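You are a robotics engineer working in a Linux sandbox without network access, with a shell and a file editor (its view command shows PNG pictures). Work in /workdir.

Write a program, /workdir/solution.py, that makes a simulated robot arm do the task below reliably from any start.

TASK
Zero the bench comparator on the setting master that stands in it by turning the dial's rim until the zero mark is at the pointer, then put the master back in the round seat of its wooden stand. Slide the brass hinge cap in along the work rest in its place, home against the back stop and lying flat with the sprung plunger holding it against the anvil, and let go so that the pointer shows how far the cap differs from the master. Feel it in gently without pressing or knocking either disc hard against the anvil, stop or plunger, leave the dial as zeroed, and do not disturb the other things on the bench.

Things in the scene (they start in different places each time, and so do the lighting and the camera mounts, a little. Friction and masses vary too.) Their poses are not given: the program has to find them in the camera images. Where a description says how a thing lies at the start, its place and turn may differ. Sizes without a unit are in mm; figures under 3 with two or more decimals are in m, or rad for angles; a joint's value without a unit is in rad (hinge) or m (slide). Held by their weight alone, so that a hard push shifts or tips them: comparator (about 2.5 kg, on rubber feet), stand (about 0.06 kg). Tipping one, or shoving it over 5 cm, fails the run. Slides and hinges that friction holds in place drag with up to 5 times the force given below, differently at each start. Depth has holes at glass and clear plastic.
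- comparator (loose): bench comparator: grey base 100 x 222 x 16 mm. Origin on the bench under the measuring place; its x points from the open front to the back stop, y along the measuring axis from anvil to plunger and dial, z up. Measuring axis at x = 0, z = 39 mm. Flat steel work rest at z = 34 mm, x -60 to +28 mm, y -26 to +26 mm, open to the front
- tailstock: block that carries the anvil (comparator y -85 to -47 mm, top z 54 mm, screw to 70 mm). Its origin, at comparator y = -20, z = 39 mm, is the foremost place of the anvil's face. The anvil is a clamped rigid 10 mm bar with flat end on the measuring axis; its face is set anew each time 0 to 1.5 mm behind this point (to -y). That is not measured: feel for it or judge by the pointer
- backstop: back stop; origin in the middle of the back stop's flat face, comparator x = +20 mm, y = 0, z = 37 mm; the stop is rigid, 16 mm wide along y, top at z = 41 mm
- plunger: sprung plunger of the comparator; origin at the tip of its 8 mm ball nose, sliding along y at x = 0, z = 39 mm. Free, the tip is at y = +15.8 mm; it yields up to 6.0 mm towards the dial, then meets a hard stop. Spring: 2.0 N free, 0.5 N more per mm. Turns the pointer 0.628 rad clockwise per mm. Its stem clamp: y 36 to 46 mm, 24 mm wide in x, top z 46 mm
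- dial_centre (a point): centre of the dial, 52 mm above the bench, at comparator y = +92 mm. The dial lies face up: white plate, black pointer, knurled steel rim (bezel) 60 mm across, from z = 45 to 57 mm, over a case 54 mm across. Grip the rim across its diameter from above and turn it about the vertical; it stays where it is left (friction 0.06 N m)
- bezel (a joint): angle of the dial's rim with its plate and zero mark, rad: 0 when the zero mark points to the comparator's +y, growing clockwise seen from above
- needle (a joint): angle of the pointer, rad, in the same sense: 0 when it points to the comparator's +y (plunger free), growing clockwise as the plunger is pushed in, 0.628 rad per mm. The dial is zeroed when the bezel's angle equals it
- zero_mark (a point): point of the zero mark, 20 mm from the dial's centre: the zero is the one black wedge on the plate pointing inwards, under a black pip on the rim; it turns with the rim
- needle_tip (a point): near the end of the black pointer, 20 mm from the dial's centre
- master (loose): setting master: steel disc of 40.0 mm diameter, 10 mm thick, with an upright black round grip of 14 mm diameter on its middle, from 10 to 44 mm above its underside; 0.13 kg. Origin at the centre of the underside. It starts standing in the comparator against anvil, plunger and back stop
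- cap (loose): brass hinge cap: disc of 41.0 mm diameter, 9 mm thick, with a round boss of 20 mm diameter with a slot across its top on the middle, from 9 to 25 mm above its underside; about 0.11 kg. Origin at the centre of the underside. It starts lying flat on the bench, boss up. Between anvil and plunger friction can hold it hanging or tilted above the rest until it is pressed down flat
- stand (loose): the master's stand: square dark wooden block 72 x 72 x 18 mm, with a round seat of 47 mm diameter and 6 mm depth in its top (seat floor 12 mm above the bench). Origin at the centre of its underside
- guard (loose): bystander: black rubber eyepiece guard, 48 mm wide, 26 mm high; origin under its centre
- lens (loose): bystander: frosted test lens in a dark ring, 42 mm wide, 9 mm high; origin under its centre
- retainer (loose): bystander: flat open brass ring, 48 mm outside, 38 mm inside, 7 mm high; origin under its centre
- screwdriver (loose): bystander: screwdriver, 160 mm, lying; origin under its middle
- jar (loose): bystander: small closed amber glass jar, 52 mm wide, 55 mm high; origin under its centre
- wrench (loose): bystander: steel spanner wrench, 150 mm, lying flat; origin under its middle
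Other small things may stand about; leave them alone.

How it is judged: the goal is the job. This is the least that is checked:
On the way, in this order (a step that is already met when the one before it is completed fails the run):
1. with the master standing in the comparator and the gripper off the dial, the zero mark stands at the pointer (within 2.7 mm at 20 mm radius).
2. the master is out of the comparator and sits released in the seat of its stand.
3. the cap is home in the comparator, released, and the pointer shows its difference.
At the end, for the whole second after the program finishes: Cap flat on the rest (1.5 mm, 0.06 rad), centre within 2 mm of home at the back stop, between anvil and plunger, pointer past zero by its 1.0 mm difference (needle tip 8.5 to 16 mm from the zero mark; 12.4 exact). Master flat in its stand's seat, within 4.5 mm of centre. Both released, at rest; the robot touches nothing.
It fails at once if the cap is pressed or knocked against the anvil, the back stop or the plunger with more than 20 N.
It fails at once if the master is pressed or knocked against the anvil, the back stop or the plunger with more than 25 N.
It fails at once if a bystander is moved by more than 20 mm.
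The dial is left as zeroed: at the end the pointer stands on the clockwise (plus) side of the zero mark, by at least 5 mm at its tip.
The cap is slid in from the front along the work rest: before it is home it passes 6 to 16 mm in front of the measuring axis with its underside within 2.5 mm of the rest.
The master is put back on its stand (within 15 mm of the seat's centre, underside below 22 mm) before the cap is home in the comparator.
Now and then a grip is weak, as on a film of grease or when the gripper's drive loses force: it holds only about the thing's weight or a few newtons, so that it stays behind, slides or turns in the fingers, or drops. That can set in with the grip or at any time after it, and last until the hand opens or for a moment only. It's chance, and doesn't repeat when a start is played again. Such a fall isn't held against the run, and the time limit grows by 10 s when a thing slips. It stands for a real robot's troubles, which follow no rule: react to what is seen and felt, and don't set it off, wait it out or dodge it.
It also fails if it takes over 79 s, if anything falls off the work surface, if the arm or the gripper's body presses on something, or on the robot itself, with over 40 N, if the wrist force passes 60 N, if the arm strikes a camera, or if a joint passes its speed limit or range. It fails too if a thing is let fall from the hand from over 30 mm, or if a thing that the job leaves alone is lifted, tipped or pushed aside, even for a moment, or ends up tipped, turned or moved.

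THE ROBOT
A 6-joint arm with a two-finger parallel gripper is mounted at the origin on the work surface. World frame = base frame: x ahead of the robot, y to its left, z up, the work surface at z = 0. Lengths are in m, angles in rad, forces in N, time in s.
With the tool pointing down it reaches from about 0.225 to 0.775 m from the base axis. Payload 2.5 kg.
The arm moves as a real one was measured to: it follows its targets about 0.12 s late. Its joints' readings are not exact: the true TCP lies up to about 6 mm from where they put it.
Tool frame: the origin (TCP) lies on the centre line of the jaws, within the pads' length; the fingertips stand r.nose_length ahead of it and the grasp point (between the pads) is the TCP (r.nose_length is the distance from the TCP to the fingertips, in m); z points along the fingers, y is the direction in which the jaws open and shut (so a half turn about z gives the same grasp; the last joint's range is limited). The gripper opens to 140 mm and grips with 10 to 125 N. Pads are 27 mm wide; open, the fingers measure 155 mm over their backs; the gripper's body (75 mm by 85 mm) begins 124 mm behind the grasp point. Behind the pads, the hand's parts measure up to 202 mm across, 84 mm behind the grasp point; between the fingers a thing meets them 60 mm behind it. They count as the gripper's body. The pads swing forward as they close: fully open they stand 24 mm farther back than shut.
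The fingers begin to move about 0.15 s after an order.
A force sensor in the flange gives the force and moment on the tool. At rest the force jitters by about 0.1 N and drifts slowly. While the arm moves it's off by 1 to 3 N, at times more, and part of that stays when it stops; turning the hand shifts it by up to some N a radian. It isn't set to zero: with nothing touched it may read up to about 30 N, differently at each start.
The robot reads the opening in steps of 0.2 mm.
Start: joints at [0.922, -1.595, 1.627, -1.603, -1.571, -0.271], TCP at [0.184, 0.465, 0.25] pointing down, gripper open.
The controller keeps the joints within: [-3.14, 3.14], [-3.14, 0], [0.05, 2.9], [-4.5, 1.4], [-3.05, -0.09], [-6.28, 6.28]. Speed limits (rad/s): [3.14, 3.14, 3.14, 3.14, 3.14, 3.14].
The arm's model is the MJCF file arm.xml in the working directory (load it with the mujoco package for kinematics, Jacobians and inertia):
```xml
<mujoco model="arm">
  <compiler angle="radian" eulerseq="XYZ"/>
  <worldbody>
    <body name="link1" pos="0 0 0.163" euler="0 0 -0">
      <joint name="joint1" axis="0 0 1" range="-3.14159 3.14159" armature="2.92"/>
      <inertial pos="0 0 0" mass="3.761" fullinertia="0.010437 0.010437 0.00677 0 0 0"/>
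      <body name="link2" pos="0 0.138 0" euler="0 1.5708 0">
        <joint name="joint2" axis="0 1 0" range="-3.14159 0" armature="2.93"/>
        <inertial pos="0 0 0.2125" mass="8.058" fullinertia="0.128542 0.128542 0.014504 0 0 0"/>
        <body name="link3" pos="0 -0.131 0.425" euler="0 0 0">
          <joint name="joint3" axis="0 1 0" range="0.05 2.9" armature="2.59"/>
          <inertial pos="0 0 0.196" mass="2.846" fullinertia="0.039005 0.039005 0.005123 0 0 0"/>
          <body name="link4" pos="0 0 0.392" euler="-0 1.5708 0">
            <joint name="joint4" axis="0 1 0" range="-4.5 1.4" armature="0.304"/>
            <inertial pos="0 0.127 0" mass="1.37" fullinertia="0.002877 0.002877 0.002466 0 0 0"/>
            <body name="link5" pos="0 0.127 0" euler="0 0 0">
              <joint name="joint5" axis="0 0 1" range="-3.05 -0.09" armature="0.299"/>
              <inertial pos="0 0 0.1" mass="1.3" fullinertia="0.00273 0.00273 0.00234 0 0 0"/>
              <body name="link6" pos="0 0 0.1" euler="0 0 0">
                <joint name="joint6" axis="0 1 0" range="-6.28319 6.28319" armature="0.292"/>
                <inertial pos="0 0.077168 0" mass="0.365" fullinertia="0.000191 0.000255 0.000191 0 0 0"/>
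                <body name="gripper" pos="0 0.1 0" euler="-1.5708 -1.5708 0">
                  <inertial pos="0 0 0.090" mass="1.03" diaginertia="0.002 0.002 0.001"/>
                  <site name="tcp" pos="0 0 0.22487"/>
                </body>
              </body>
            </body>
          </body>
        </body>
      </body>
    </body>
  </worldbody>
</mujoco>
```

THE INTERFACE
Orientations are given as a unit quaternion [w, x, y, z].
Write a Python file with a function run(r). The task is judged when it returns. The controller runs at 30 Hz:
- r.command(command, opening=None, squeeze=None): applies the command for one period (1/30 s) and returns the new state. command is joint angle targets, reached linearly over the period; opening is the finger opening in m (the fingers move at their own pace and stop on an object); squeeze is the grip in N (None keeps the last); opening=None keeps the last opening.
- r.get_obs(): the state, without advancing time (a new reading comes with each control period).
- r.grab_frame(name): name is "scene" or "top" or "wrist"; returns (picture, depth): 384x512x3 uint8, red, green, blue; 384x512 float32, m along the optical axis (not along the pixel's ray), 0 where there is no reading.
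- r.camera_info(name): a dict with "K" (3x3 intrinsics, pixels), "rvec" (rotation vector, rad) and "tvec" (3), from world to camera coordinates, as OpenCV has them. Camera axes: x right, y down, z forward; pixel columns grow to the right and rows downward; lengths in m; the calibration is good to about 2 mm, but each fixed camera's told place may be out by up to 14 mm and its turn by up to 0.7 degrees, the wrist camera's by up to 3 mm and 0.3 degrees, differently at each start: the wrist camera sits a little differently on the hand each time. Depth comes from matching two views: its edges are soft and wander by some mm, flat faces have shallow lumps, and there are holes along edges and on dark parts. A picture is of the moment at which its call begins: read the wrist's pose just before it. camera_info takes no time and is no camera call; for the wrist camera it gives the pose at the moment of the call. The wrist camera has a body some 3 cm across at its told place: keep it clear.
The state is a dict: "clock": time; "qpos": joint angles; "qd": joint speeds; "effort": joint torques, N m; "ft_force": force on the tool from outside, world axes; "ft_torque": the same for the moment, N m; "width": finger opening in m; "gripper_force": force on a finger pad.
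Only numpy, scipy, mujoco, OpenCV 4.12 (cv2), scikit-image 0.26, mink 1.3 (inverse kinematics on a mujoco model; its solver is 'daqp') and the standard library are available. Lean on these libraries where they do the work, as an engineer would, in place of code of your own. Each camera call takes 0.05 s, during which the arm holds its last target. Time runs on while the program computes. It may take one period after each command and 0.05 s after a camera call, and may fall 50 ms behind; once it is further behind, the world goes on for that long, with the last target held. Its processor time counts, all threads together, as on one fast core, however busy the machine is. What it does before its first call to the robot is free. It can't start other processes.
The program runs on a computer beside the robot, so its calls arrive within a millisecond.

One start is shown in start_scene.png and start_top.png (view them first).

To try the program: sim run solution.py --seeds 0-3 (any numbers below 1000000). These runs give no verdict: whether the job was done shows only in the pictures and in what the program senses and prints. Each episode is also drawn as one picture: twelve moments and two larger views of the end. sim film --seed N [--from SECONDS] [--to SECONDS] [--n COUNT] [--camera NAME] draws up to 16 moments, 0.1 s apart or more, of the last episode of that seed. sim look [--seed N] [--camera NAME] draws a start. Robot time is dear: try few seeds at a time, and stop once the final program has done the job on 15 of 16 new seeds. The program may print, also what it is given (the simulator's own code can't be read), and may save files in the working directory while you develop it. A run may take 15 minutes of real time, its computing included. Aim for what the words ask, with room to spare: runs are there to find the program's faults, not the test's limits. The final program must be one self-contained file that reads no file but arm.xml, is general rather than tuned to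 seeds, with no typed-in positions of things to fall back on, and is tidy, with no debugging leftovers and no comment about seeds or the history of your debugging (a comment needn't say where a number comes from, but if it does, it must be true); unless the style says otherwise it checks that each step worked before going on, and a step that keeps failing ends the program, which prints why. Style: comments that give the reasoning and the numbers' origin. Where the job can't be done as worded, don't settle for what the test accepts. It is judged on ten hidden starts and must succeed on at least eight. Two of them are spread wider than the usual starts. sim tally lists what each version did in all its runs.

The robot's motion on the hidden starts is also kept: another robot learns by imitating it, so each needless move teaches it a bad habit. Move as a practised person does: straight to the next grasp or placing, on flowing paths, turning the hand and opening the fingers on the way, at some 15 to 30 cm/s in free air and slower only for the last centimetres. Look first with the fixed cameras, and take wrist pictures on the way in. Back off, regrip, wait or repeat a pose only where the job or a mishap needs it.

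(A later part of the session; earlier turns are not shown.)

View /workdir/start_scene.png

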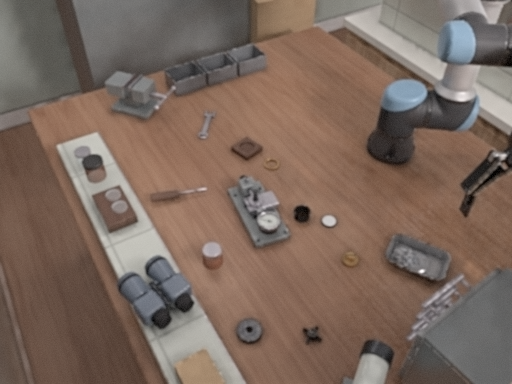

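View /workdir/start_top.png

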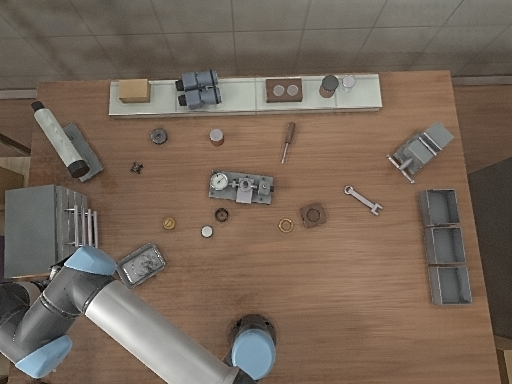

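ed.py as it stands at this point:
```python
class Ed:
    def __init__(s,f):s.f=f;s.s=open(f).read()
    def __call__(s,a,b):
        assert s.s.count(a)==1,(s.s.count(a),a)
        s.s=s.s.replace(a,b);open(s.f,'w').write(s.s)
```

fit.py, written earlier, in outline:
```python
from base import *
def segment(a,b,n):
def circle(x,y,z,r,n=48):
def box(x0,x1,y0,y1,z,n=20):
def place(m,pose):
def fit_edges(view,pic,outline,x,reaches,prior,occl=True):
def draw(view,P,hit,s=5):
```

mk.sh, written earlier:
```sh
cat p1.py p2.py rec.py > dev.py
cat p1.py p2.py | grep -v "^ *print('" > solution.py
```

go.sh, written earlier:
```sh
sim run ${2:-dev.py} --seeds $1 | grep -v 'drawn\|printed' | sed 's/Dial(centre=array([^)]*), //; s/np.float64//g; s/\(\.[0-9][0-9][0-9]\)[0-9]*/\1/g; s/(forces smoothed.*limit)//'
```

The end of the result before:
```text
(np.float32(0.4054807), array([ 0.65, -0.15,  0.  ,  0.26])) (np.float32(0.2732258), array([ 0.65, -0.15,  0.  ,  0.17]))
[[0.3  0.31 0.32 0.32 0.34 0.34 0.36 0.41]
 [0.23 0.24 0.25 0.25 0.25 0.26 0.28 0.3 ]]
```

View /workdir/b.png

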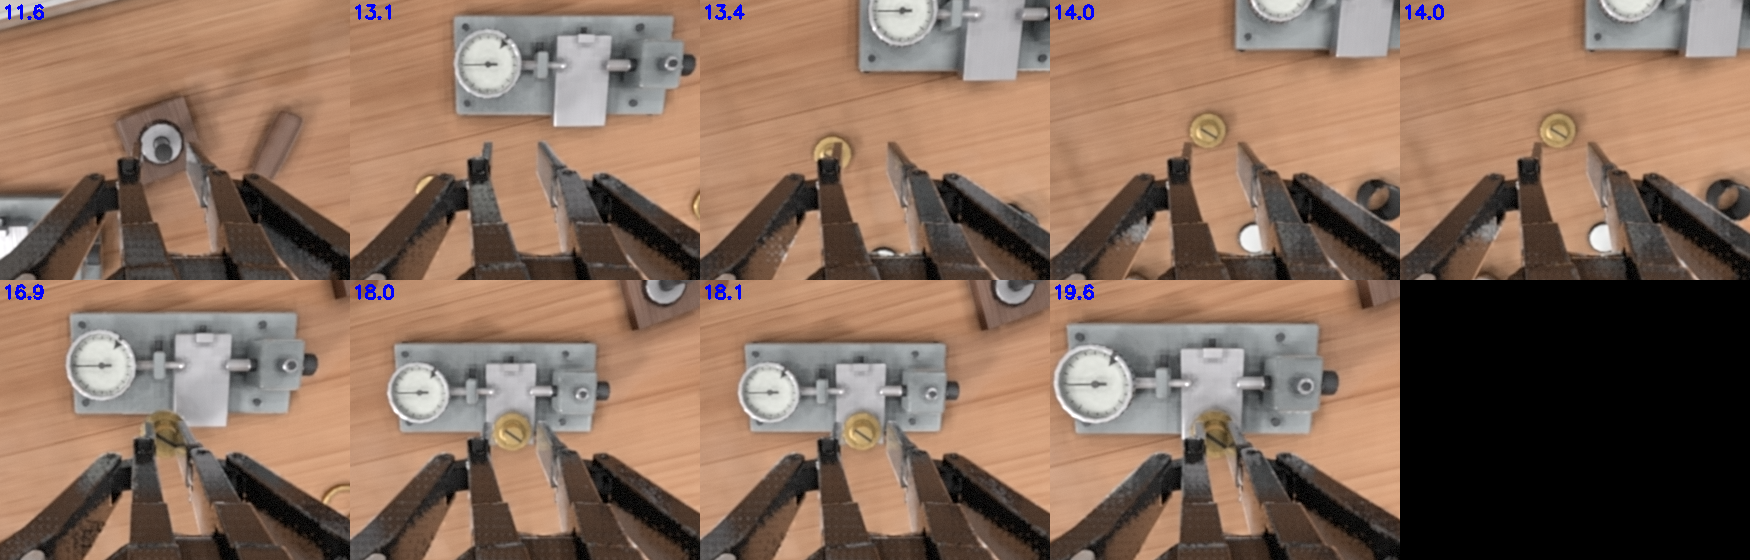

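```bash
cd /workdir; python - <<'E'
from ed import Ed
r=Ed('p1.py')
a=r.s.index("def locate(");b=r.s.index("def camera_error")
r(r.s[a:b],'''def refine(view, shape, pose):
    """A pose that is right to 3 mm or so, bettered by the colour edges, which are sharper than
    the depth; also the share of the outline that was found."""
    nearest = cv2.erode(np.where(view.depth > 0, view.depth, 9), np.ones((5, 5), np.uint8))

    def hidden(points):
        return view.sample(nearest, points[None])[0] < (points - view.eye) @ view.R[2] - 15 * MM

    def moved(x):
        return pose + np.insert(x, 2, 0)
    x, share = fit_edges(view, view.image, lambda x: place(shape.outline, moved(x)), np.zeros(3),
                         (4, 2, 1.5), np.array([3 * MM, 3 * MM, 0.03]), hidden)
    return moved(x), share


def locate(view, shape, guess, window, yaws=(0.0,), worst=0.45):
    """Pose of a thing in a wrist view, or None."""
    pose, misfit = match(view, shape, guess, window, max(2 * MM, shape.span / 40),
                         guess[3] + np.asarray(yaws))
    if misfit > worst:
        return None
    if abs(pose[2] - view.bench_z) < 4 * MM:
        pose[2] = view.bench_z  # it stands on the bench, whose height is known far better
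    return refine(view, shape, pose)[0]


''')
r=Ed('p2.py')
r("min(0.22, upright - 0.1)","min(0.26, upright - 0.1)")
r("STAND, 6 * MM, range(0, 90, 15)","STAND, 5 * MM, range(0, 90, 10)")
r("misfits up to 0.31 and their look-alikes from 0.5","misfits up to about 0.3, their look-alikes about 0.5")
a=r.s.index("    def home_in");b=r.s.index("    def see_stand")
r(r.s[a:b],'''    def home_in(self, sight, what, far, near):
        """Follow the planned move, looking when far and when near is left of it, and steer to
        the pose that sight(view) returns. If the fingers hid the thing both times, look again
        from right above it."""
        arm, seen = self.arm, False
        for distance in (far, near, 0.0):
            if (distance == far and arm.remaining() < near) or (distance == 0.0 and seen):
                continue
            arm.run(within=distance)
            goal = sight(arm.look())
            if goal is not None:
                arm.aim(goal, ramp=0.35)
                seen = True
        if not seen:
            raise Mishap(f'the {what} is not in sight')

    def see_comparator(self, view):
        # The top camera may be out by 14 mm in place and as much again by its turn.
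        pose = locate(view, COMPARATOR, self.comparator, 40 * MM, np.radians([-4, 0, 4]))
        if pose is not None:
            self.comparator = pose
        return pose is not None

    def study_comparator(self):
        """Take a picture with the hand nearly still and close by: these fix the comparator to
        about 0.3 mm, and in them the thin pointer is not blurred away."""
        view = self.arm.look()
        pose, share = refine(view, COMPARATOR, self.comparator)
        print('study', round(share, 2), local(self.comparator, pose)[:2] / MM, round(view.bench_z / MM - pose[2] / MM, 2))
        if share > 0.25:
            self.comparator = np.r_[pose[:2], view.bench_z, pose[3]]
        return view

    def see_dial(self):
        view = self.study_comparator()
        return read_dial(view, self.comparator)

''')
r("about 0.3 mm, and","about 0.5 mm, and")
r("name, (0.08, 0.015))","name, 0.08, 0.015)")
r("'comparator', (0.11, 0.02))","'comparator', 0.11, 0.02)")
r("self.home_in(sight, 'stand')","self.home_in(sight, 'stand', 0.09, 0.025)")
a=r.s.index("            # The top camera may be out by 14 mm in place and as much again by its turn.\n            seen");b=r.s.index("        # The fingertips keep above")
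r(r.s[a:b],"            return at_dial(0) if self.see_comparator(view) else None\n")
a=r.s.index("        slide = np.zeros(2)\n\n        def landing");b=r.s.index("        print('rest'")
r(r.s[a:b],'''        landing, ahead, sag = self.on_rest(part, LANDING_X), 0.0, 0.0
        if not self.in_gauge(arm.pose - UP * self.hand_height(part)):
            self.carry(part, self.holding(part, landing))
            arm.run(within=25 * MM)
            ahead, sag = self.slide_in_hand(arm.look(), part)
            arm.aim(self.holding(part, offset(landing, x=-ahead)), ramp=0.35)
        early = self.set_down(part, landing, sag)
''')
r("or slide.any() or","or ahead or sag or")
r('''        view = arm.look()
        self.see_comparator(view)
        dial = read_dial(view, self.comparator)
        home''','''        view = self.study_comparator()
        dial = read_dial(view, self.comparator)
        home''')
r("self.see_comparator(arm.look())","self.study_comparator()")
r('''            self.see_comparator(view)
            found =''','''            found =''')
E
sh mk.sh;awk 'length>100' solution.py; sh go.sh 28,33-35 | grep -v "grip \|inhand"
```

```text
seed 28: ran (22.28 s, 0.15 s of it while the program computed)
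  peaks : {'wrist_N': 9.73, 'joint_speed': 0.38}
    study 0.34 [-0.318 -0.55 ] 0.11
    dial Dial(pointer=(2.228), reading=(1.076))
    study 0.52 [0.572 0.235] -0.03
    turned Dial(pointer=(2.236), reading=(0.011))
    study 0.59 [ 0.042 -0.05 ] 0.07
    check Dial(pointer=(2.231), reading=(0.006)) anvil 0.053
    seat [-0.216  0.002  0.055]
    rest 0.294 17.516
    study 0.56 [-0.559  0.325] -0.03
    stop -0.628 6.917 2.662 -2.506 0.015 19.866
    study 0.54 [ 0.18  -0.192] -0.08
    end Dial(pointer=(2.837), reading=(0.621)) 0.605 [-0.671 -0.348  0.475]
    Done: the cap gauges +0.99 mm against the master.
    co0.14 st0.30 ca0.26 co0.06 co0.04 st0.04 st0.03 ma0.09 ca1.75 ca0.57 ca0.04 ca0.07
    data/r193691.pkl
seed 33: ran (24.53 s, 0.15 s of it while the program computed)
  peaks : {'wrist_N': 9.36, 'joint_speed': 0.35}
    study 0.37 [-1.102  0.431] -0.0
    dial Dial(pointer=(1.747), reading=(0.560))
    study 0.44 [0.301 0.19 ] -0.08
    turned Dial(pointer=(1.742), reading=(0.040))
    study 0.55 [-0.013 -0.173] 0.08
    check Dial(pointer=(1.744), reading=(0.042)) anvil -0.722
    seat [ 0.603 -0.17  -0.08 ]
    rest 0.336 19.8
    study 0.57 [0.012 0.215] -0.03
    stop -0.430 5.705 1.165 -4.656 1.379e-13 22.116
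    study 0.49 [ 0.418 -0.04 ] -0.01
    end Dial(pointer=(2.330), reading=(0.663)) 0.586 [ 0.178 -0.894  0.274]
    Done: the cap gauges +1.06 mm against the master.
    co0.17 st0.16 ca0.21 co0.06 co0.05 st0.14 st0.06 ma0.12 ca0.06 ca0.05 ca0.07
    data/r193839.pkl
seed 34: ran (22.47 s, 0.15 s of it while the program computed)
  peaks : {'wrist_N': 10.8, 'joint_speed': 0.37}
    study 0.3 [ 0.101 -0.099] 0.02
    dial Dial(pointer=(1.851), reading=(0.673))
    study 0.39 [-0.688  0.505] -0.01
    turned Dial(pointer=(1.840), reading=(0.008))
    study 0.53 [ 0.125 -0.149] 0.05
    check Dial(pointer=(1.833), reading=(0.009)) anvil -0.580
    seat [ 0.127 -0.162 -0.17 ]
    rest 0.266 17.733
    study 0.56 [-0.568  0.75 ] 0.04
    stop -0.483 5.994 1.062 -4.374 6.387e-14 20.05
    study 0.51 [ 0.608 -0.359] -0.11
    end Dial(pointer=(2.441), reading=(0.635)) 0.608 [-1.284 -0.997  0.611]
    Done: the cap gauges +1.01 mm against the master.
    co0.17 st0.25 ca0.23 co0.05 co0.05 st0.04 st0.02 ma0.11 ca0.08 ca0.28 ca0.06
    data/r193714.pkl
seed 35: ran (25.98 s, 0.13 s of it while the program computed)
  peaks : {'wrist_N': 8.26, 'joint_speed': 0.39}
    study 0.38 [0.274 0.152] -0.04
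    dial Dial(pointer=(2.204), reading=(1.122))
    study 0.54 [-0.254 -0.255] -0.05
    turned Dial(pointer=(2.209), reading=(0.019))
    study 0.6 [ 0.013 -0.214] 0.06
    check Dial(pointer=(2.204), reading=(0.014)) anvil 0.011
    Moving the master: it slipped out of the fingers.
    at 8.65
    seat [ 0.505  0.652 -0.046]
    rest 0.351 21.316
    study 0.53 [-0.54  -0.159] -0.04
    stop -0.380 5.745 2.029 -2.335 2.349e-13 23.6
    study 0.55 [ 0.162 -0.474] -0.03
    end Dial(pointer=(2.798), reading=(0.608)) 0.593 [ 0.181 -0.418  0.39 ]
    Done: the cap gauges +0.97 mm against the master.
    co0.11 st0.22 ca0.19 co0.51 co0.05 ma0.09 ma0.09 ma0.11 ma0.11 st0.05 st0.03 ma0.08 ca0.05 ca0.06 ca0.07
    data/r194207.pkl
4 run
```

```bash
cd /workdir; sed -n '/^Dial = /,/def roomy/p' solution.py; grep -n "print\|seed" solution.py
```

```text
Dial = namedtuple('Dial', 'pointer reading')


def read_dial(view, comparator):
    """The pointer's angle and its angle past the zero mark, both clockwise."""
    grey = view.image.mean(axis=2)
    centre = offset(comparator, y=DIAL_Y)
    # The hub is the widest dark spot near the middle of the plate.
    step = 0.125 * MM
    x, y = np.mgrid[-64:65, -64:65] * step
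    patch = view.sample(grey, place(np.dstack([x, y, np.full_like(x, POINTER_Z)]), centre))
    patch = cv2.GaussianBlur(patch, (0, 0), 1.3 * MM / step)
    patch[np.hypot(x, y) > 4 * MM] = np.inf
    hub = np.unravel_index(np.argmin(patch), patch.shape)
    centre = offset(centre, x[hub], y[hub])

    angles = np.linspace(0, 2 * np.pi, 720, endpoint=False)
    per_rad = len(angles) / (2 * np.pi)

    def darkness(r0, r1, z, width):
        """How much darker than its neighbours each spoke is, ring by ring."""
        r = np.linspace(r0, r1, 9)[:, None] * MM
        ring = np.dstack([r * np.sin(angles), r * np.cos(angles), np.full((9, len(angles)), z)])
        ring = gaussian_filter1d(view.sample(grey, place(ring, centre)), 0.3 * width * per_rad,
                                 axis=1, mode='wrap')
        side = round(width * per_rad)
        around = np.minimum(np.roll(ring, side, 1), np.roll(ring, -side, 1))
        return 1 - ring / np.maximum(around, 1)
    # In pictures the tail ends about 9 mm out and the wedge begins at 18: between is the pointer.
    spokes = darkness(10, 16, POINTER_Z, 0.13).mean(axis=0)
    if spokes.max() < 0.06:
        raise Mishap('the pointer cannot be seen')
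    pointer = angles[np.argmax(spokes)]

    # A line through tail, hub and pointer sharpens the angle and the centre's place across it.
    frame = offset(centre, yaw=np.pi / 2 - pointer)
    x, y = np.meshgrid(np.r_[-6:-3:0.5, 4:16:0.5] * MM, np.arange(-32, 33) * step, indexing='ij')
    strip = view.sample(grey, place(np.dstack([x, y, np.full_like(x, POINTER_Z)]), frame))
    ridge = gaussian_filter1d(strip, 0.6 * MM / step, axis=1, order=2)
    across = y[0, 20 + np.argmax(ridge[:, 20:-20], axis=1)]
    slope, intercept = np.polyfit(x[:, 0], across, 1)
    pointer, centre = pointer - slope, np.r_[offset(frame, y=intercept)[:3], centre[3]]

    # The thin pointer hardly shows at the wedge's width; the pip on the rim marks it again.
    spokes = (darkness(20, 24, PLATE_Z, 0.2).mean(axis=0)
              + 0.5 * darkness(26.5, 28.5, RIM_TOP, 0.14).mean(axis=0))
    if spokes.max() < 0.15:
        raise Mishap('the zero mark cannot be seen')
    return Dial(pointer, wrap(pointer - angles[np.argmax(spokes)]))


def search(view, shape, cell, degrees):
    """Rough pose, and its misfit, of a thing anywhere within the arm's reach ahead of it."""
    pose, misfit = match(view, shape, np.array([0.47, 0]), (0.3, 0.6), cell, np.radians(degrees))
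    return misfit, None if pose is None else pose * [1, 1, 0, 1]


# ---------------------------------------------------------------- the arm

# The hand is really turned this far anticlockwise of where the joints put it. Measured by
# matching the bench's grain between wrist pictures (0.022 and 0.028 rad in two flights).
HAND_ROLL = 0.024
LAG_TICKS = 4  # the arm follows 0.12 s late
CRUISE = 0.28  # m/s in free air
TURN_RATE = 1.2  # rad/s
BUMP_FORCE = 25.0  # N; an unplanned touch, well under the 40 N and 60 N limits
PAD_GIVE = 0.08 * MM  # per N of squeeze; measured as 0.07 to 0.1 on the three things gripped
UP = np.array([0.0, 0.0, 1.0, 0.0])


def stroke(delta, speed=CRUISE, ramp=0.45):
    """Pose increments, one per period, of a move at steady speed with smooth ends."""
    steady = max(np.linalg.norm(delta[:3]) / speed, abs(delta[3]) / TURN_RATE)
    profile = np.convolve(np.ones(int(steady / DT) + 1), np.hanning(round(ramp / DT) + 2)[1:-1])
    return np.outer(profile / profile.sum(), delta)


def give(force, slack):
    """This period's step with a force, for what it exceeds the slack by.

    The contacts are about 10 N/mm stiff, so 0.4 mm/s per N eases a load in a quarter of a
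    second: twice the arm's lag, slow enough not to swing.
    """
    return (force - np.clip(force, -slack, slack)) * 0.4 * MM * DT


class Arm:
    """Moves the downward-pointing hand by adding up strokes, so that they blend."""

    def __init__(self, robot):
        model = mujoco.MjModel.from_xml_path('arm.xml')
        self.commanded, self.measured = mink.Configuration(model), mink.Configuration(model)
        self.task = mink.FrameTask('tcp', 'site', position_cost=1.0, orientation_cost=1.0)
        self.robot, self.obs = robot, robot.get_obs()
        self.commanded.update(self.obs['qpos'])
        self.pose = self.actual()  # the last commanded pose
        self.plan = np.zeros((0, 4))  # pose increments still to come
        self.opening, self.squeeze = self.obs['width'], None
        self.held_width = None
        self.forces = deque([self.obs['ft_force']], maxlen=4)
        self.tare()
        self.camera_shift = np.zeros(3)
        self.camera_shift = camera_error(self.look(), *self.tool())

    def tool(self):
        """The tool's axes and the TCP, by the joints' readings."""
        self.measured.update(self.obs['qpos'])
        frame = self.measured.get_transform_frame_to_world('tcp', 'site')
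        return frame.rotation().as_matrix(), frame.translation()

    def actual(self):
        axes, tcp = self.tool()
        return np.r_[tcp, np.arctan2(axes[1, 0], axes[0, 0]) + HAND_ROLL]

    def goal(self):
        return self.pose + self.plan.sum(axis=0)

    def nose(self, opening=0.0):
        """How far the fingertips stand below the TCP. They swing on an arc that is level when
        shut and loses 24 mm at the full 140 mm."""
        return self.robot.nose_length - 24 * MM * (opening / 0.14) ** 2.4

    def look(self):
        """A wrist view of all that lies below the fingertips."""
        self.obs = self.robot.get_obs()
        axes, tcp = self.tool()
        info = self.robot.camera_info('wrist')
        return View(info, *self.robot.grab_frame('wrist'), tcp[2] - self.nose(self.obs['width']),
                    tcp, axes @ self.camera_shift, HAND_ROLL, stride=2)

    def tare(self):
        """The force sensor wanders with every move, so it is zeroed shortly before each touch."""
        self.force_zero = np.mean(self.forces, axis=0)

    def force(self):
        """The force on the hand, with a zero moment added so that it lines up with a pose."""
        return np.r_[self.obs['ft_force'] - self.force_zero, 0]

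    def tick(self, nudge=0.0):
        """One control period: the plan's next increment plus the nudge."""
        step = self.plan[:1].sum(axis=0)
        self.pose, self.plan = self.pose + step + nudge, self.plan[1:]
        down = mink.SO3.from_rpy_radians(np.pi, 0, self.pose[3] - HAND_ROLL)
        self.task.set_target(mink.SE3.from_rotation_and_translation(down, self.pose[:3]))
        for _ in range(2):
            change = mink.solve_ik(self.commanded, [self.task], 1.0, 'daqp', damping=1e-6)
            self.commanded.integrate_inplace(change, 1.0)
        self.obs = self.robot.command(self.commanded.q, self.opening, self.squeeze)
        self.forces.append(self.obs['ft_force'])
        # Slack fingers may still have the thing between them; it is gone only if they close too.
        slack = self.obs['gripper_force'] < 1
        if self.held_width and slack and self.obs['width'] < self.held_width:
            self.held_width = None
            self.plan = np.outer(np.linspace(1, 0, 7)[1:], step * [1, 1, 0, 1])  # brake
            self.pose[2] = max(self.pose[2], self.actual()[2])  # and do not follow it down
            raise Mishap('it slipped out of the fingers')
        if np.linalg.norm(self.force()) > BUMP_FORCE:
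            away = self.force() / np.linalg.norm(self.force())
            self.halt()
            self.add(stroke(3 * MM * away, ramp=0.15))
            self.tare()
            raise Mishap('the hand met something')

    def halt(self):
        """Stop where the arm is, not where the command has run ahead to."""
        self.plan = self.plan[:0]
        self.pose = np.r_[self.actual()[:3], self.pose[3]]

    def add(self, steps, delay=0):
        plan = np.zeros((max(delay + len(steps), len(self.plan)), 4))
        plan[delay:delay + len(steps)] += steps
        plan[:len(self.plan)] += self.plan
        self.plan = plan

    def aim(self, goal, **timing):
        """Plan to move sideways to above the goal and to turn to its yaw."""
        self.add(stroke((goal - self.goal()) * [1, 1, 0, 1], **timing))

    def rise(self, z):
        """Plan to go up to this height, unless the plan already ends higher."""
        self.add(stroke(UP * max(z - self.goal()[2], 0)))

    def remaining(self):
        """How far off sideways the plan ends."""
        return np.hypot(*self.plan[:, :2].sum(axis=0))

    def run(self, within=0.0):
        """Follow the plan to its end, or until less than this remains."""
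        while len(self.plan) and self.remaining() >= within:
            self.tick()

    def run_up_to(self, z):
        while len(self.plan) and self.pose[2] < z:
            self.tick()

    def lower(self, z, gate, speed=0.15):
        """Go down to z, blending with the sideways move so that it is all but done at the
        height of the gate. Stops and returns False if the hand touches something first."""
        steps = stroke(UP * (z - self.goal()[2]), speed)
        left = np.cumsum(self.plan[::-1], axis=0)[::-1]
        to_line_up = np.sum((np.hypot(left[:, 0], left[:, 1]) > 2 * MM) | (abs(left[:, 3]) > 0.1))
        to_gate = np.sum(self.goal()[2] + np.cumsum(steps[:, 2]) > gate)
        self.add(steps, max(to_line_up - to_gate, 0))
        self.tare()
        while len(self.plan):
            self.tick()
            if self.force()[2] > 7.0:  # the sensor is off by up to 3 N while the arm moves
                self.halt()
                return False
        return True

    def feel_down(self, reach, force=4.0, speed=6 * MM):
        """Creep down until something bears this force; False if nothing does within reach."""
        for _ in range(round(reach / speed / DT)):
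            if self.force()[2] > force:
                self.pose[2] = self.actual()[2]
                return True
            self.tick(-UP * speed * DT)
        return False

    def grip(self, width, squeeze):
        """Close on a thing of this width at 6 cm/s, so as not to knock it."""
        self.squeeze = squeeze
        self.tare()
        for _ in range(2):
            for _ in range(round(0.7 / DT)):
                self.opening = max(self.opening - 0.06 * DT, width - 6 * MM)
                self.tick()
                if self.obs['gripper_force'] > 0.95 * squeeze:
                    break
            width_now, force = self.obs['width'], self.obs['gripper_force']
            if abs(width_now + force * PAD_GIVE - width) > 3 * MM:
                raise Mishap(f'the fingers closed to {width_now / MM:.0f} mm')
            if force > 0.7 * squeeze:
                break
            self.release(width + 6 * MM)  # it feels weak: take a fresh hold
        else:
            raise Mishap('the grip stays weak')
        # Hold with little closing travel left: if the thing slides to the pads' edge, they
        # cannot wedge it against a stop or squirt it away.
        self.held_width = width_now + (force - squeeze) * PAD_GIVE
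        self.opening = self.held_width - MM

    def release(self, opening):
        """Open, slowly at first so that a sprung thing can follow, until the pads are clear."""
        start, gripping = self.obs['width'], self.obs['gripper_force'] > 1
        self.held_width = None
        for step in range(1, round(1.0 / DT)):
            self.opening = min(start + step * MM, opening) if gripping and step <= 3 else opening
            self.tick()
            if self.obs['width'] > min(start + 4 * MM, opening - MM):
                break
        self.opening = opening


# ---------------------------------------------------------------- the job

# knob, top: diameter and height of what the fingers take hold of.
Part = namedtuple('Part', 'shape radius thickness knob top')
MASTER_PART = Part(MASTER, 20 * MM, 10 * MM, 14 * MM, 44 * MM)
CAP_PART = Part(CAP, 20.5 * MM, 9 * MM, 20 * MM, 25 * MM)

TRIES = 5
TIP_GAP = 3 * MM  # fingertips above a disc: a deep grip, with room for the error in height
HEADROOM = 15 * MM  # over things passed on the way; low, so that a dropped disc stays upright
DISC_OPENING, DIAL_OPENING = 36 * MM, 74 * MM  # 7 mm or more to spare on either side
# N. Ample for the discs' 1.3 N and the plunger's drag; the rim needs up to 5 N of friction per pad.
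DISC_SQUEEZE, DIAL_SQUEEZE = 22.0, 40.0
ZERO_AIM, ZERO_LIMIT = 0.05, 0.09  # rad: 1.0 and 1.8 mm at the pointer's tip, of 2.7 allowed
LANDING_X = -30 * MM  # the cap is set down here: wholly on the rest, 15 mm short of the plunger
CAP_HOME_X = STOP_X - CAP_PART.radius
STOP_DOUBT = 3 * MM  # the stop was felt within 2.2 mm of where the camera put it
# Pointer travel with the anvil at its foremost. The drawing gives 4.2 mm; comparing the pointer
# with where the camera sees the master gives this.
MASTER_TRAVEL = 3.5 * MM


def locate_disc(view, part, guess, window):
    """Like locate, but off the bench the height is taken from the flat of the disc alone,
    clear of the smeared depth at its rim and knob."""
    # A disc in plain view has a misfit under 0.2; the tailstock, its nearest look-alike, 0.4.
    pose = locate(view, part.shape, guess, window, worst=0.35)
    if pose is not None and pose[2] != view.bench_z:
        distance = np.hypot(*(view.points[:, :2] - pose[:2]).T)
        flat = (distance > part.knob / 2 + 3 * MM) & (distance < part.radius - 2 * MM)
        if flat.any():
            pose[2] = np.median(view.points[flat, 2]) - part.thickness
    return pose


def locate_fallen(view, part, guess, window):
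    """A disc that may be leaning on something: the pose of an upright disc that would be gripped
    in the same place, and the heading of the lean (None if upright). None if there is no disc."""
    _, upright = match(view, part.shape, guess, window, 2 * MM)
    best = None, min(0.26, upright - 0.1)
    for lean in (0.2, 0.4) if upright > 0.2 else ():
        shape = part.shape._replace(relief=partial(part.shape.relief, lean=lean))
        pose, misfit = match(view, shape, guess, window, 2 * MM, np.arange(8) * np.pi / 4)
        if misfit < best[1]:
            # The pads meet the knob's middle, and their corners must clear the disc's high side.
            pose = offset(pose, x=(part.thickness + part.top) / 2 * np.sin(lean),
                          z=13.5 * MM * np.tan(lean))
            best = (pose, pose[3]), misfit
    if best[0] is not None:
        return best[0]
    pose = locate_disc(view, part, guess, window)
    return None if pose is None else (pose, None)


class Job:
    def __init__(self, robot):
        self.robot = robot
        self.top_view = self.fixed_view('top')
        # The comparator's open front faces the arm, more or less; the stand is square.
        self.comparator = self.search(COMPARATOR, 8 * MM, range(-90, 91, 6))
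        self.stand = self.search(STAND, 5 * MM, range(0, 90, 10))
        cap = self.search(CAP, 4 * MM, [0])
        self.top_comparator = self.comparator
        self.discs = {'cap': cap}  # where each disc was last known to stand
        self.arm = Arm(robot)
        self.master_pointer = None  # the pointer's angle on the master
        self.obstacles = None

    # ---- looking

    def fixed_view(self, name):
        # The ceiling keeps out the hand, which starts 0.25 m up.
        return View(self.robot.camera_info(name), *self.robot.grab_frame(name), ceiling=0.23)

    def search(self, shape, cell, degrees):
        # From the top, the things have misfits up to about 0.3, their look-alikes about 0.5.
        found = search(self.top_view.below(0.13), shape, cell, degrees)
        if found[0] > 0.42:
            other = search(self.fixed_view('scene').below(0.13), shape, cell, degrees)
            found = other if other[0] < found[0] else found
        if found[0] > 0.62:
            raise GiveUp(f'neither fixed camera shows the {shape.name}')
        return found[1]

    def from_top(self, pose):
        """A top-camera pose less that camera's error, which shows on the comparator."""
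        return pose + (self.comparator - self.top_comparator) * [1, 1, 1, 0]

    def map_obstacles(self):
        """What stands on the bench, as points: from the top camera, but without the master and
        with the tailstock's screw, which is too thin for that camera's depth."""
        view = self.top_view
        points = view.points - [0, 0, view.bench_z] + self.from_top(np.zeros(4))[:3]
        keep = np.hypot(*(points[:, :2] - self.comparator[:2]).T) > 25 * MM
        keep &= points[:, 2] > self.comparator[2] + 8 * MM
        screw = offset(self.comparator, 0, -66 * MM, 70 * MM)
        self.obstacles = np.vstack([points[keep], screw[:3]])

    def tallest(self, goal):
        """The height of the tallest thing between the hand and the goal."""
        xy, way = self.obstacles[:, :2] - self.arm.pose[:2], goal[:2] - self.arm.pose[:2]
        along = np.clip(xy @ way / max(way @ way, 1e-9), 0, 1)
        near = np.hypot(*(xy - along[:, None] * way).T) < 45 * MM  # a disc's radius, and to spare
        return self.obstacles[near, 2].max(initial=self.comparator[2] + 8 * MM)

    def home_in(self, sight, what, far, near):
        """Follow the planned move, looking when far and when near is left of it, and steer to
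        the pose that sight(view) returns. If the fingers hid the thing both times, look again
        from right above it."""
        arm, seen = self.arm, False
        for distance in (far, near, 0.0):
            if (distance == far and arm.remaining() < near) or (distance == 0.0 and seen):
                continue
            arm.run(within=distance)
            goal = sight(arm.look())
            if goal is not None:
                arm.aim(goal, ramp=0.35)
                seen = True
        if not seen:
            raise Mishap(f'the {what} is not in sight')

    def see_comparator(self, view):
        # The top camera may be out by 14 mm in place and as much again by its turn.
        pose = locate(view, COMPARATOR, self.comparator, 40 * MM, np.radians([-4, 0, 4]))
        if pose is not None:
            self.comparator = pose
        return pose is not None

    def study_comparator(self):
        """Take a picture with the hand nearly still and close by: these fix the comparator to
        about 0.5 mm, and in them the thin pointer is not blurred away."""
        view = self.arm.look()
        pose, share = refine(view, COMPARATOR, self.comparator)
        if share > 0.25:
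            self.comparator = np.r_[pose[:2], view.bench_z, pose[3]]
        return view

    def see_dial(self):
        view = self.study_comparator()
        return read_dial(view, self.comparator)

    def see_stand(self, view):
        pose = locate(view.below(self.stand[2] + 26 * MM), STAND, self.stand, 40 * MM,
                      np.radians([-8, 0, 8]))
        if pose is not None:
            self.stand = pose
        return pose is not None

    def slide_in_hand(self, view, part):
        """How far the held disc has moved forward and down in the fingers, by its front edge."""
        hand = self.arm.actual()
        points = view.points[view.points[:, 2] > self.tallest(hand) + 4 * MM] - hand[:3]
        x, y = rot(-hand[3]) @ points[:, :2].T
        strip = (abs(y) < 5 * MM) & (abs(x) < 2 * part.radius)
        if strip.sum() < 6:
            return 0.0, 0.0
        front = x[strip].max()
        top = np.median(points[strip & (x > front - 6 * MM), 2])
        # Dropping the smeared depth at edges trims about 1.3 mm off the disc.
        slide = np.array([front + 1.3 * MM - part.radius, -top - self.arm.nose() - TIP_GAP])
        return slide * (abs(slide) > [3 * MM, 2 * MM])  # anything less is the camera's noise

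    # ---- handling the discs

    def hand_height(self, part):
        """Of the TCP above the underside of a held disc."""
        return part.thickness + TIP_GAP + self.arm.nose(part.knob)

    def holding(self, part, pose):
        """The hand's pose when it holds a disc that stands at this pose."""
        return np.r_[pose[:2], pose[2] + self.hand_height(part), self.comparator[3]]

    def on_rest(self, part, x):
        """Where a disc is slid along the rest: just off the anvil, against the plunger."""
        anvil_back = max(MASTER_TRAVEL - self.master_pointer / DIAL_GAIN, 0)
        touching = part.radius - MASTER_PART.radius - anvil_back
        # The cap leaves the plunger 0.8 mm of travel, plus the anvil's setting: aim for the middle.
        return offset(self.comparator, x, touching + (0.8 * MM + anvil_back) / 2, REST_Z)

    def in_gauge(self, pose):
        x, y, z = local(self.comparator, pose)
        return LANDING_X - 10 * MM < x < 5 * MM and abs(y) < 5 * MM and abs(z - REST_Z) < 5 * MM

    def in_seat(self, pose):
        """The seat allows 3.5 mm; a master caught on its lip is 3 mm higher at the middle."""
        x, y, z = local(self.stand, pose)
        return np.hypot(x, y) < 4 * MM and abs(z - SEAT_Z) < 1.5 * MM

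    def roomy(self, part, pose, view=None):
995:        print(f'Done: the cap gauges {difference / MM:+.2f} mm against the master.')
1048:                print(f'Zeroing: {mishap}.')
1071:                print(f'Moving the {part.shape.name}: {mishap}.')
1088:        print(f'Stopped: {reason}.')
```

```bash
cd /workdir; python - <<'E'
from ed import Ed
r=Ed('p2.py')
r(" rad in two flights)"," rad in two starts)")
r("low, so that a dropped disc stays upright","low, so that a disc cannot fall far")
r("The force on the hand, with a zero moment added so that it lines up with a pose.","The force on the hand, padded with a zero so that it lines up with a pose.")
r('''    def search(self, shape, cell, degrees):
''','''    def find(self, shape, cell, degrees):
        """A thing's rough pose from the top camera or, if that is in doubt, the scene camera."""
''')
r.s=r.s.replace("self.search(","self.find(");r("import","import") if 0 else open('p2.py','w').write(r.s)
E
sh mk.sh; awk 'length>100' solution.py; sim run solution.py --seeds 1000-1015 | sed 's/(forces smoothed.*limit)//' | grep -v printed
```

```text
seed 1000: ran (23.58 s, 0.2 s of it while the program computed)
  peaks : {'wrist_N': 9.25, 'joint_speed': 0.36}
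    Done: the cap gauges +1.00 mm against the master.
seed 1001: ran (24.03 s, 0.15 s of it while the program computed)
  peaks : {'wrist_N': 9.03, 'joint_speed': 0.37}
    Done: the cap gauges +0.99 mm against the master.
seed 1002: ran (23.18 s, 0.13 s of it while the program computed)
  peaks : {'wrist_N': 11.25, 'joint_speed': 0.38}
    Done: the cap gauges +0.99 mm against the master.
seed 1003: ran (22.67 s, 0.16 s of it while the program computed)
  peaks : {'wrist_N': 10.95, 'joint_speed': 0.36}
    Done: the cap gauges +0.98 mm against the master.
seed 1004: ran (24.16 s, 0.07 s of it while the program computed)
  peaks : {'wrist_N': 8.65, 'joint_speed': 0.37}
    Done: the cap gauges +0.98 mm against the master.
seed 1005: ran (22.12 s, 0.07 s of it while the program computed)
  peaks : {'wrist_N': 9.05, 'joint_speed': 0.36}
    Done: the cap gauges +0.97 mm against the master.
seed 1006: ran (27.14 s, 0.06 s of it while the program computed)
  peaks : {'wrist_N': 8.71, 'joint_speed': 0.35}
    Moving the master: it slipped out of the fingers.
    Done: the cap gauges +0.97 mm against the master.
seed 1007: ran (23.66 s, 0.11 s of it while the program computed)
  peaks : {'wrist_N': 9.67, 'joint_speed': 0.37}
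    Done: the cap gauges +0.98 mm against the master.
seed 1008: ran (23.56 s, 0.07 s of it while the program computed)
  peaks : {'wrist_N': 9.91, 'joint_speed': 0.3}
    Done: the cap gauges +0.95 mm against the master.
seed 1009: ran (22.63 s, 0.08 s of it while the program computed)
  peaks : {'wrist_N': 9.21, 'joint_speed': 0.33}
    Done: the cap gauges +0.97 mm against the master.
seed 1010: ran (24.35 s, 0.13 s of it while the program computed)
  peaks : {'wrist_N': 8.67, 'joint_speed': 0.35}
    Done: the cap gauges +0.94 mm against the master.
seed 1011: ran (23.63 s, 0.08 s of it while the program computed)
  peaks : {'wrist_N': 8.69, 'joint_speed': 0.42}
    Done: the cap gauges +0.99 mm against the master.
seed 1012: ran (23.22 s, 0.07 s of it while the program computed)
  peaks : {'wrist_N': 8.97, 'joint_speed': 0.37}
    Done: the cap gauges +0.96 mm against the master.
seed 1013: ran (24.46 s, 0.14 s of it while the program computed)
  peaks : {'wrist_N': 8.97, 'joint_speed': 0.36}
    Done: the cap gauges +0.93 mm against the master.
seed 1014: ran (22.89 s, 0.07 s of it while the program computed)
  peaks : {'wrist_N': 8.93, 'joint_speed': 0.37}
    Done: the cap gauges +0.98 mm against the master.
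seed 1015: ran (23.16 s, 0.07 s of it while the program computed)
  peaks : {'wrist_N': 9.72, 'joint_speed': 0.48}
    Done: the cap gauges +1.01 mm against the master.
seed 1000 drawn, picture: /workdir/pics/film_69_1000.png
seed 1001 drawn, picture: /workdir/pics/film_69_1001.png
seed 1002 drawn, picture: /workdir/pics/film_69_1002.png
seed 1003 drawn, picture: /workdir/pics/film_69_1003.png
seed 1004 drawn, picture: /workdir/pics/film_69_1004.png
seed 1005 drawn, picture: /workdir/pics/film_69_1005.png
seed 1006 drawn, picture: /workdir/pics/film_69_1006.png
seed 1007 drawn, picture: /workdir/pics/film_69_1007.png
seed 1008 drawn, picture: /workdir/pics/film_69_1008.png
seed 1009 drawn, picture: /workdir/pics/film_69_1009.png
seed 1010 drawn, picture: /workdir/pics/film_69_1010.png
seed 1011 drawn, picture: /workdir/pics/film_69_1011.png
seed 1012 drawn, picture: /workdir/pics/film_69_1012.png
seed 1013 drawn, picture: /workdir/pics/film_69_1013.png
seed 1014 drawn, picture: /workdir/pics/film_69_1014.png
seed 1015 drawn, picture: /workdir/pics/film_69_1015.png
16 run
```

```bash
cd /workdir; python - <<'E'
import cv2,numpy as np
from fit import tile
A=[];B=[]
for s in range(1000,1016):
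    im=cv2.imread('pics/film_69_%d.png'%s)
    a=cv2.resize(im[845:985,160:420],None,fx=1.85,fy=1.85,interpolation=cv2.INTER_CUBIC);cv2.putText(a,str(s),(4,20),0,.7,(255,0,0),2);A.append(a)
    B.append(cv2.resize(im[790:1010,730:1090],None,fx=1.35,fy=1.35,interpolation=cv2.INTER_CUBIC))
cv2.imwrite('a.png',tile(A,4));cv2.imwrite('b.png',tile(B,4))
E
sim tally | tail -25; python -c "import ast;ast.parse(open('solution.py').read())"; grep -n "open(\|pickle\|seed" solution.py
```

View /workdir/a.png

View /workdir/b.png

```text
versions 1-4: 16 runs
version 5, dev.py: 1 runs, on seeds 1; peak wrist force 14 N, highest fall 0 mm, largest shift of a thing to be left alone 0 mm
version 6, dev.py: 2 runs, on seeds 2-3; peak wrist force 14 N, highest fall 0 mm, largest shift of a thing to be left alone 0 mm
version 7, dev.py: 8 runs, on seeds 4-11; peak wrist force 20 N, highest fall 0 mm, largest shift of a thing to be left alone 0 mm
version 8, dev.py: 1 runs, on seeds 12; peak wrist force 11 N, highest fall 0 mm, largest shift of a thing to be left alone 0 mm
version 9, dev.py: 8 runs, on seeds 13-20; peak wrist force 13 N, highest fall 0 mm, largest shift of a thing to be left alone 0 mm
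version 10, devA.py: 2 runs, on seeds 21-22; peak wrist force 9 N, highest fall 1 mm, largest shift of a thing to be left alone 0 mm
version 11, devB.py: 4 runs, on seeds 23-26; peak wrist force 50 N, highest fall 58 mm, largest shift of a thing to be left alone 0 mm
version 12, devA.py: 1 runs, on seeds 23; peak wrist force 19 N, highest fall 49 mm, largest shift of a thing to be left alone 0 mm
version 13, devB.py: 2 runs, on seeds 27-28; peak wrist force 10 N, highest fall 28 mm, largest shift of a thing to be left alone 0 mm
version 14, devC.py: 4 runs, on seeds 29-32; peak wrist force 23 N, highest fall 66 mm, largest shift of a thing to be left alone 0 mm
version 15, dev.py: 4 runs, on seeds 28,33-35; peak wrist force 11 N, highest fall 0 mm, largest shift of a thing to be left alone 0 mm
version 16, solution.py as it stands: 16 runs, on seeds 1000-1015; peak wrist force 11 N, highest fall 0 mm, largest shift of a thing to be left alone 0 mm
```

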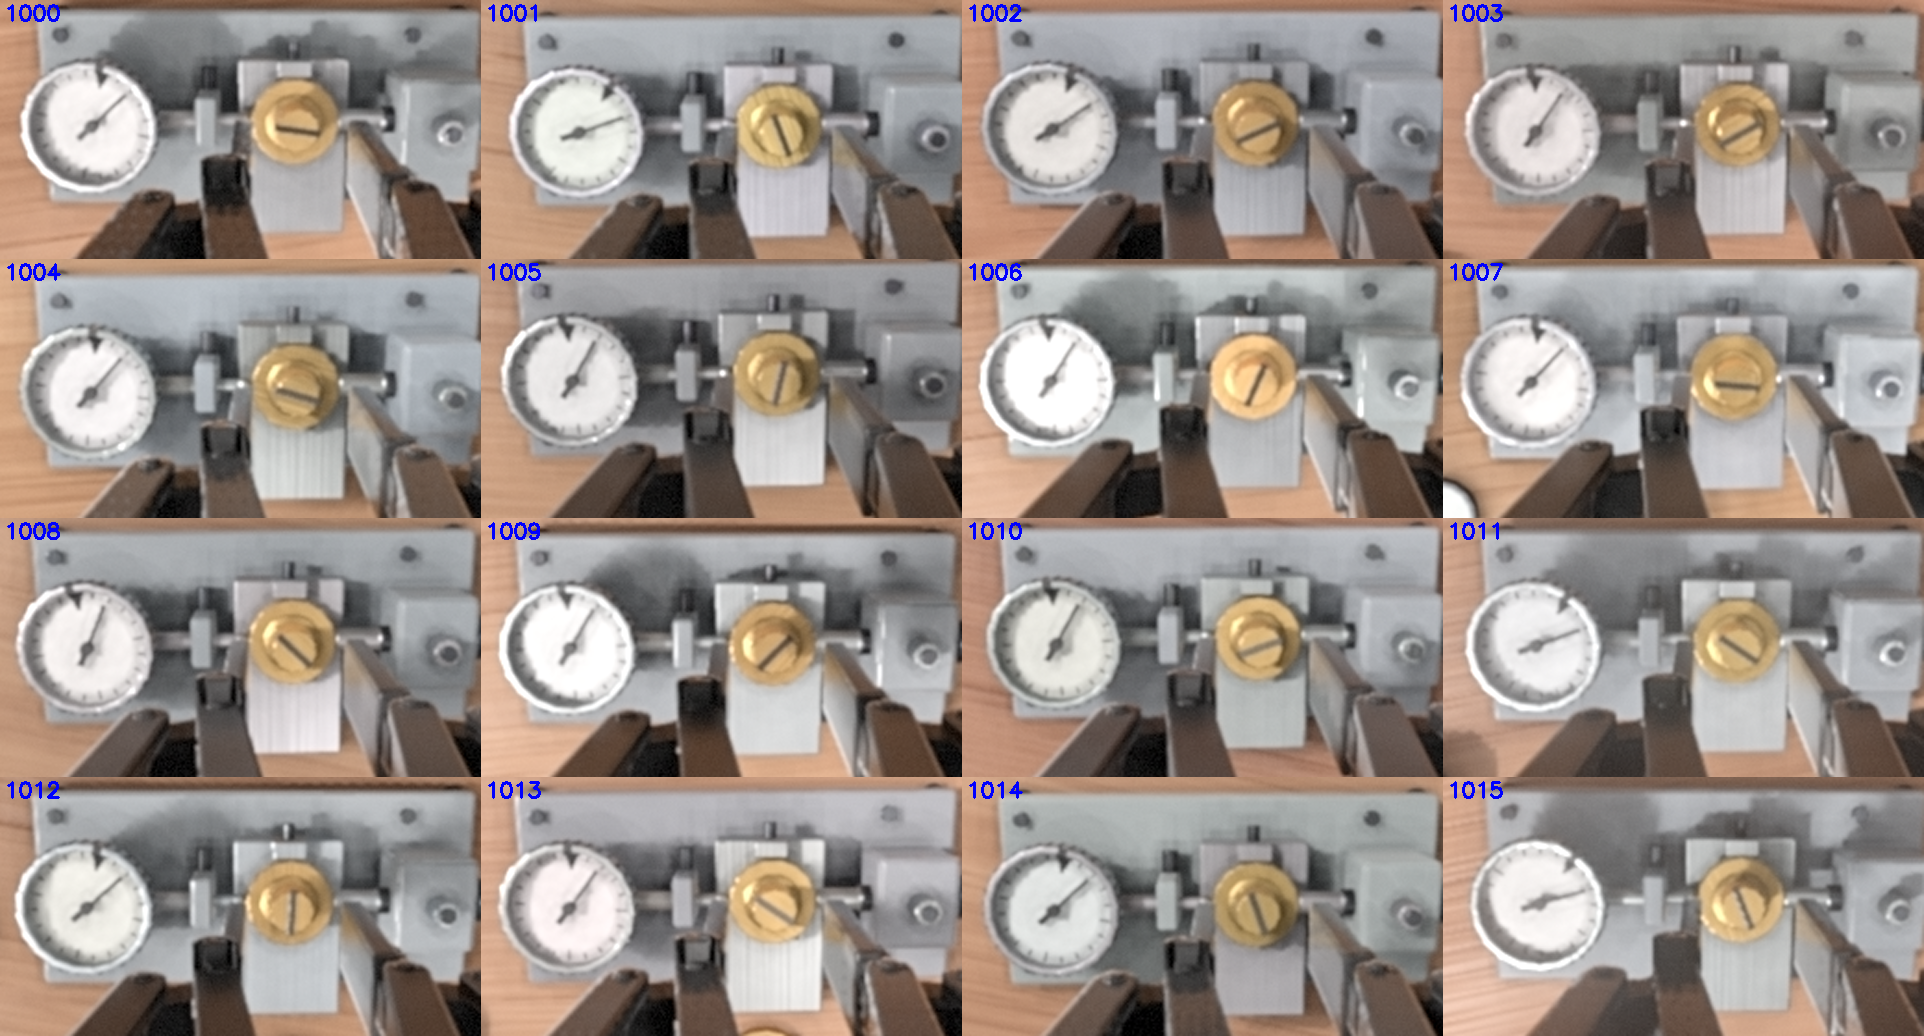

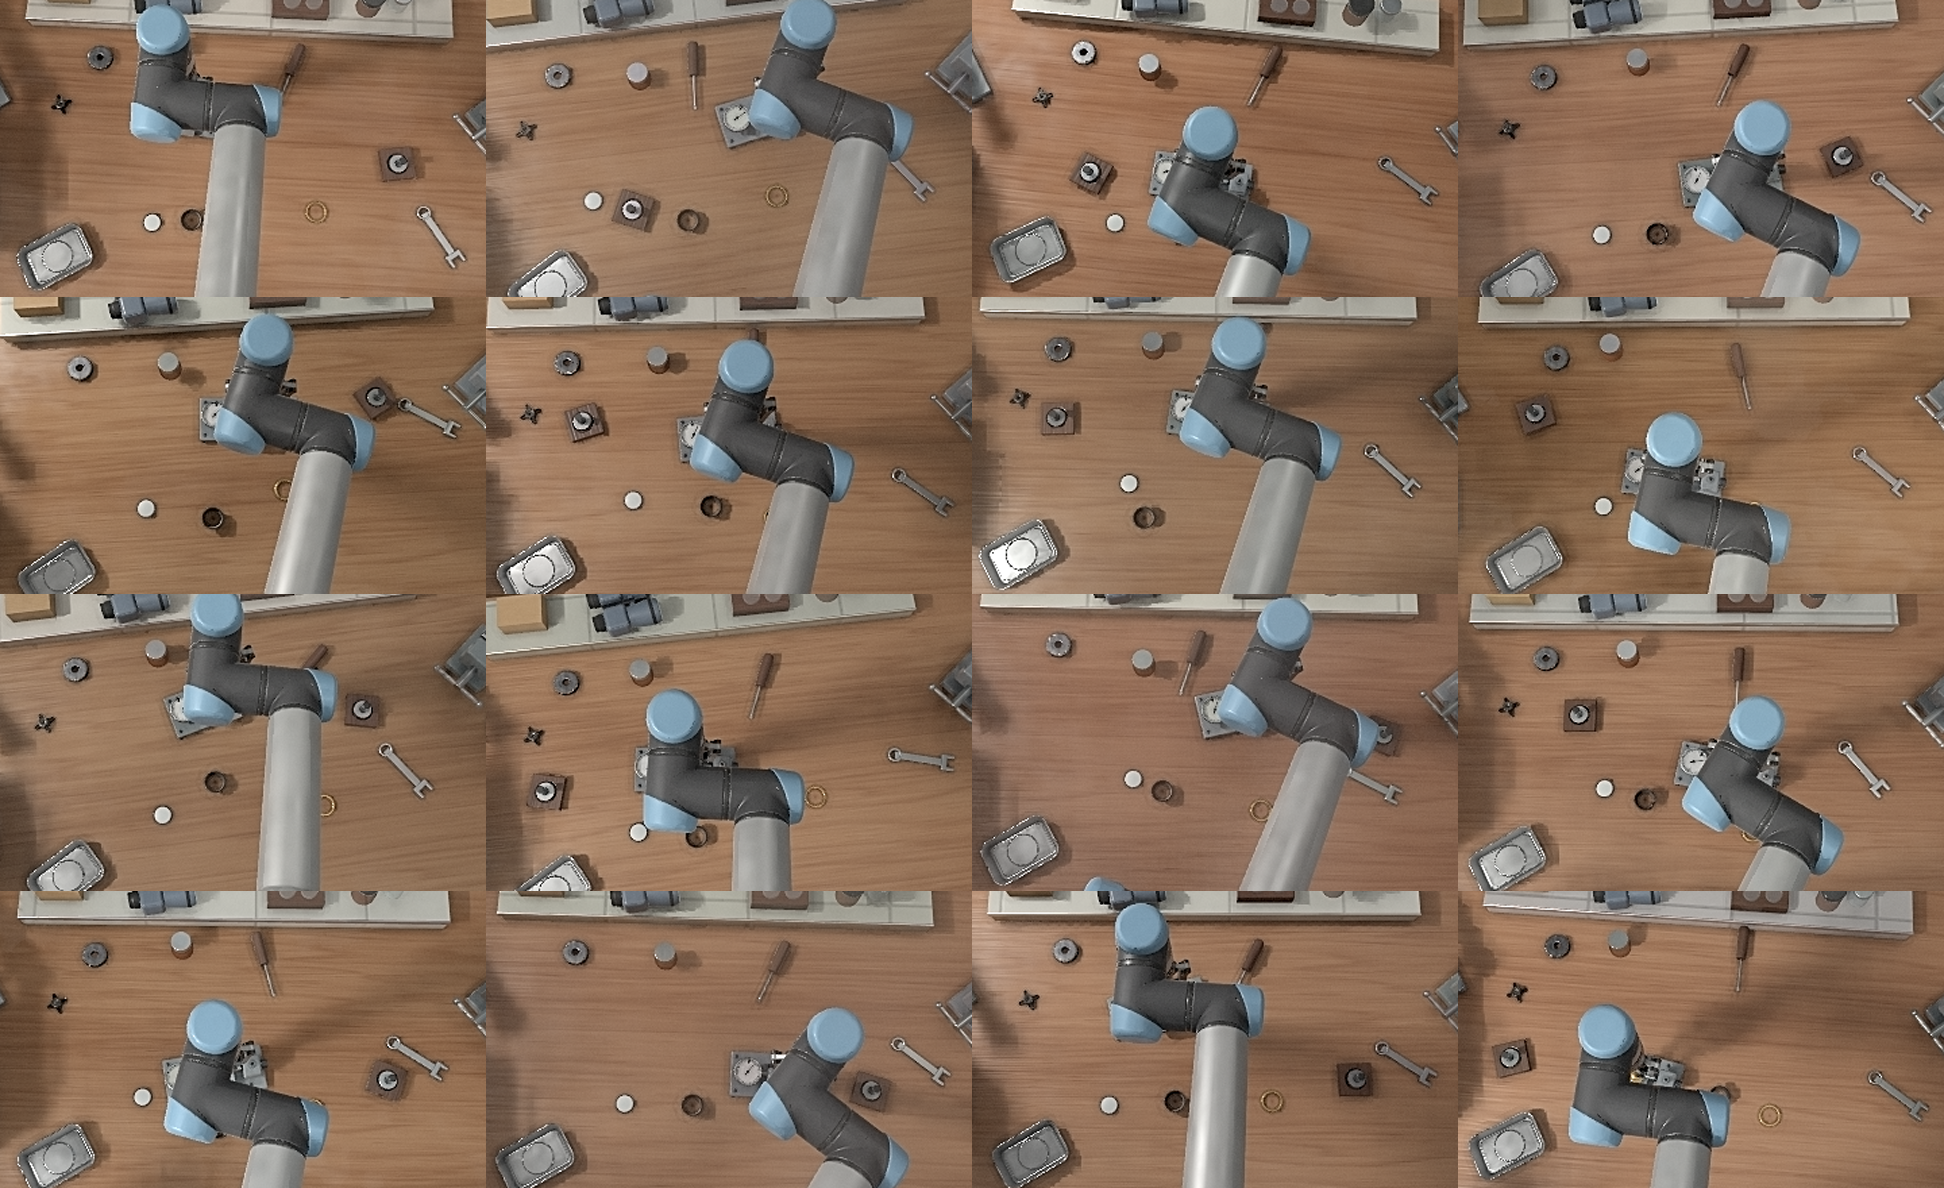

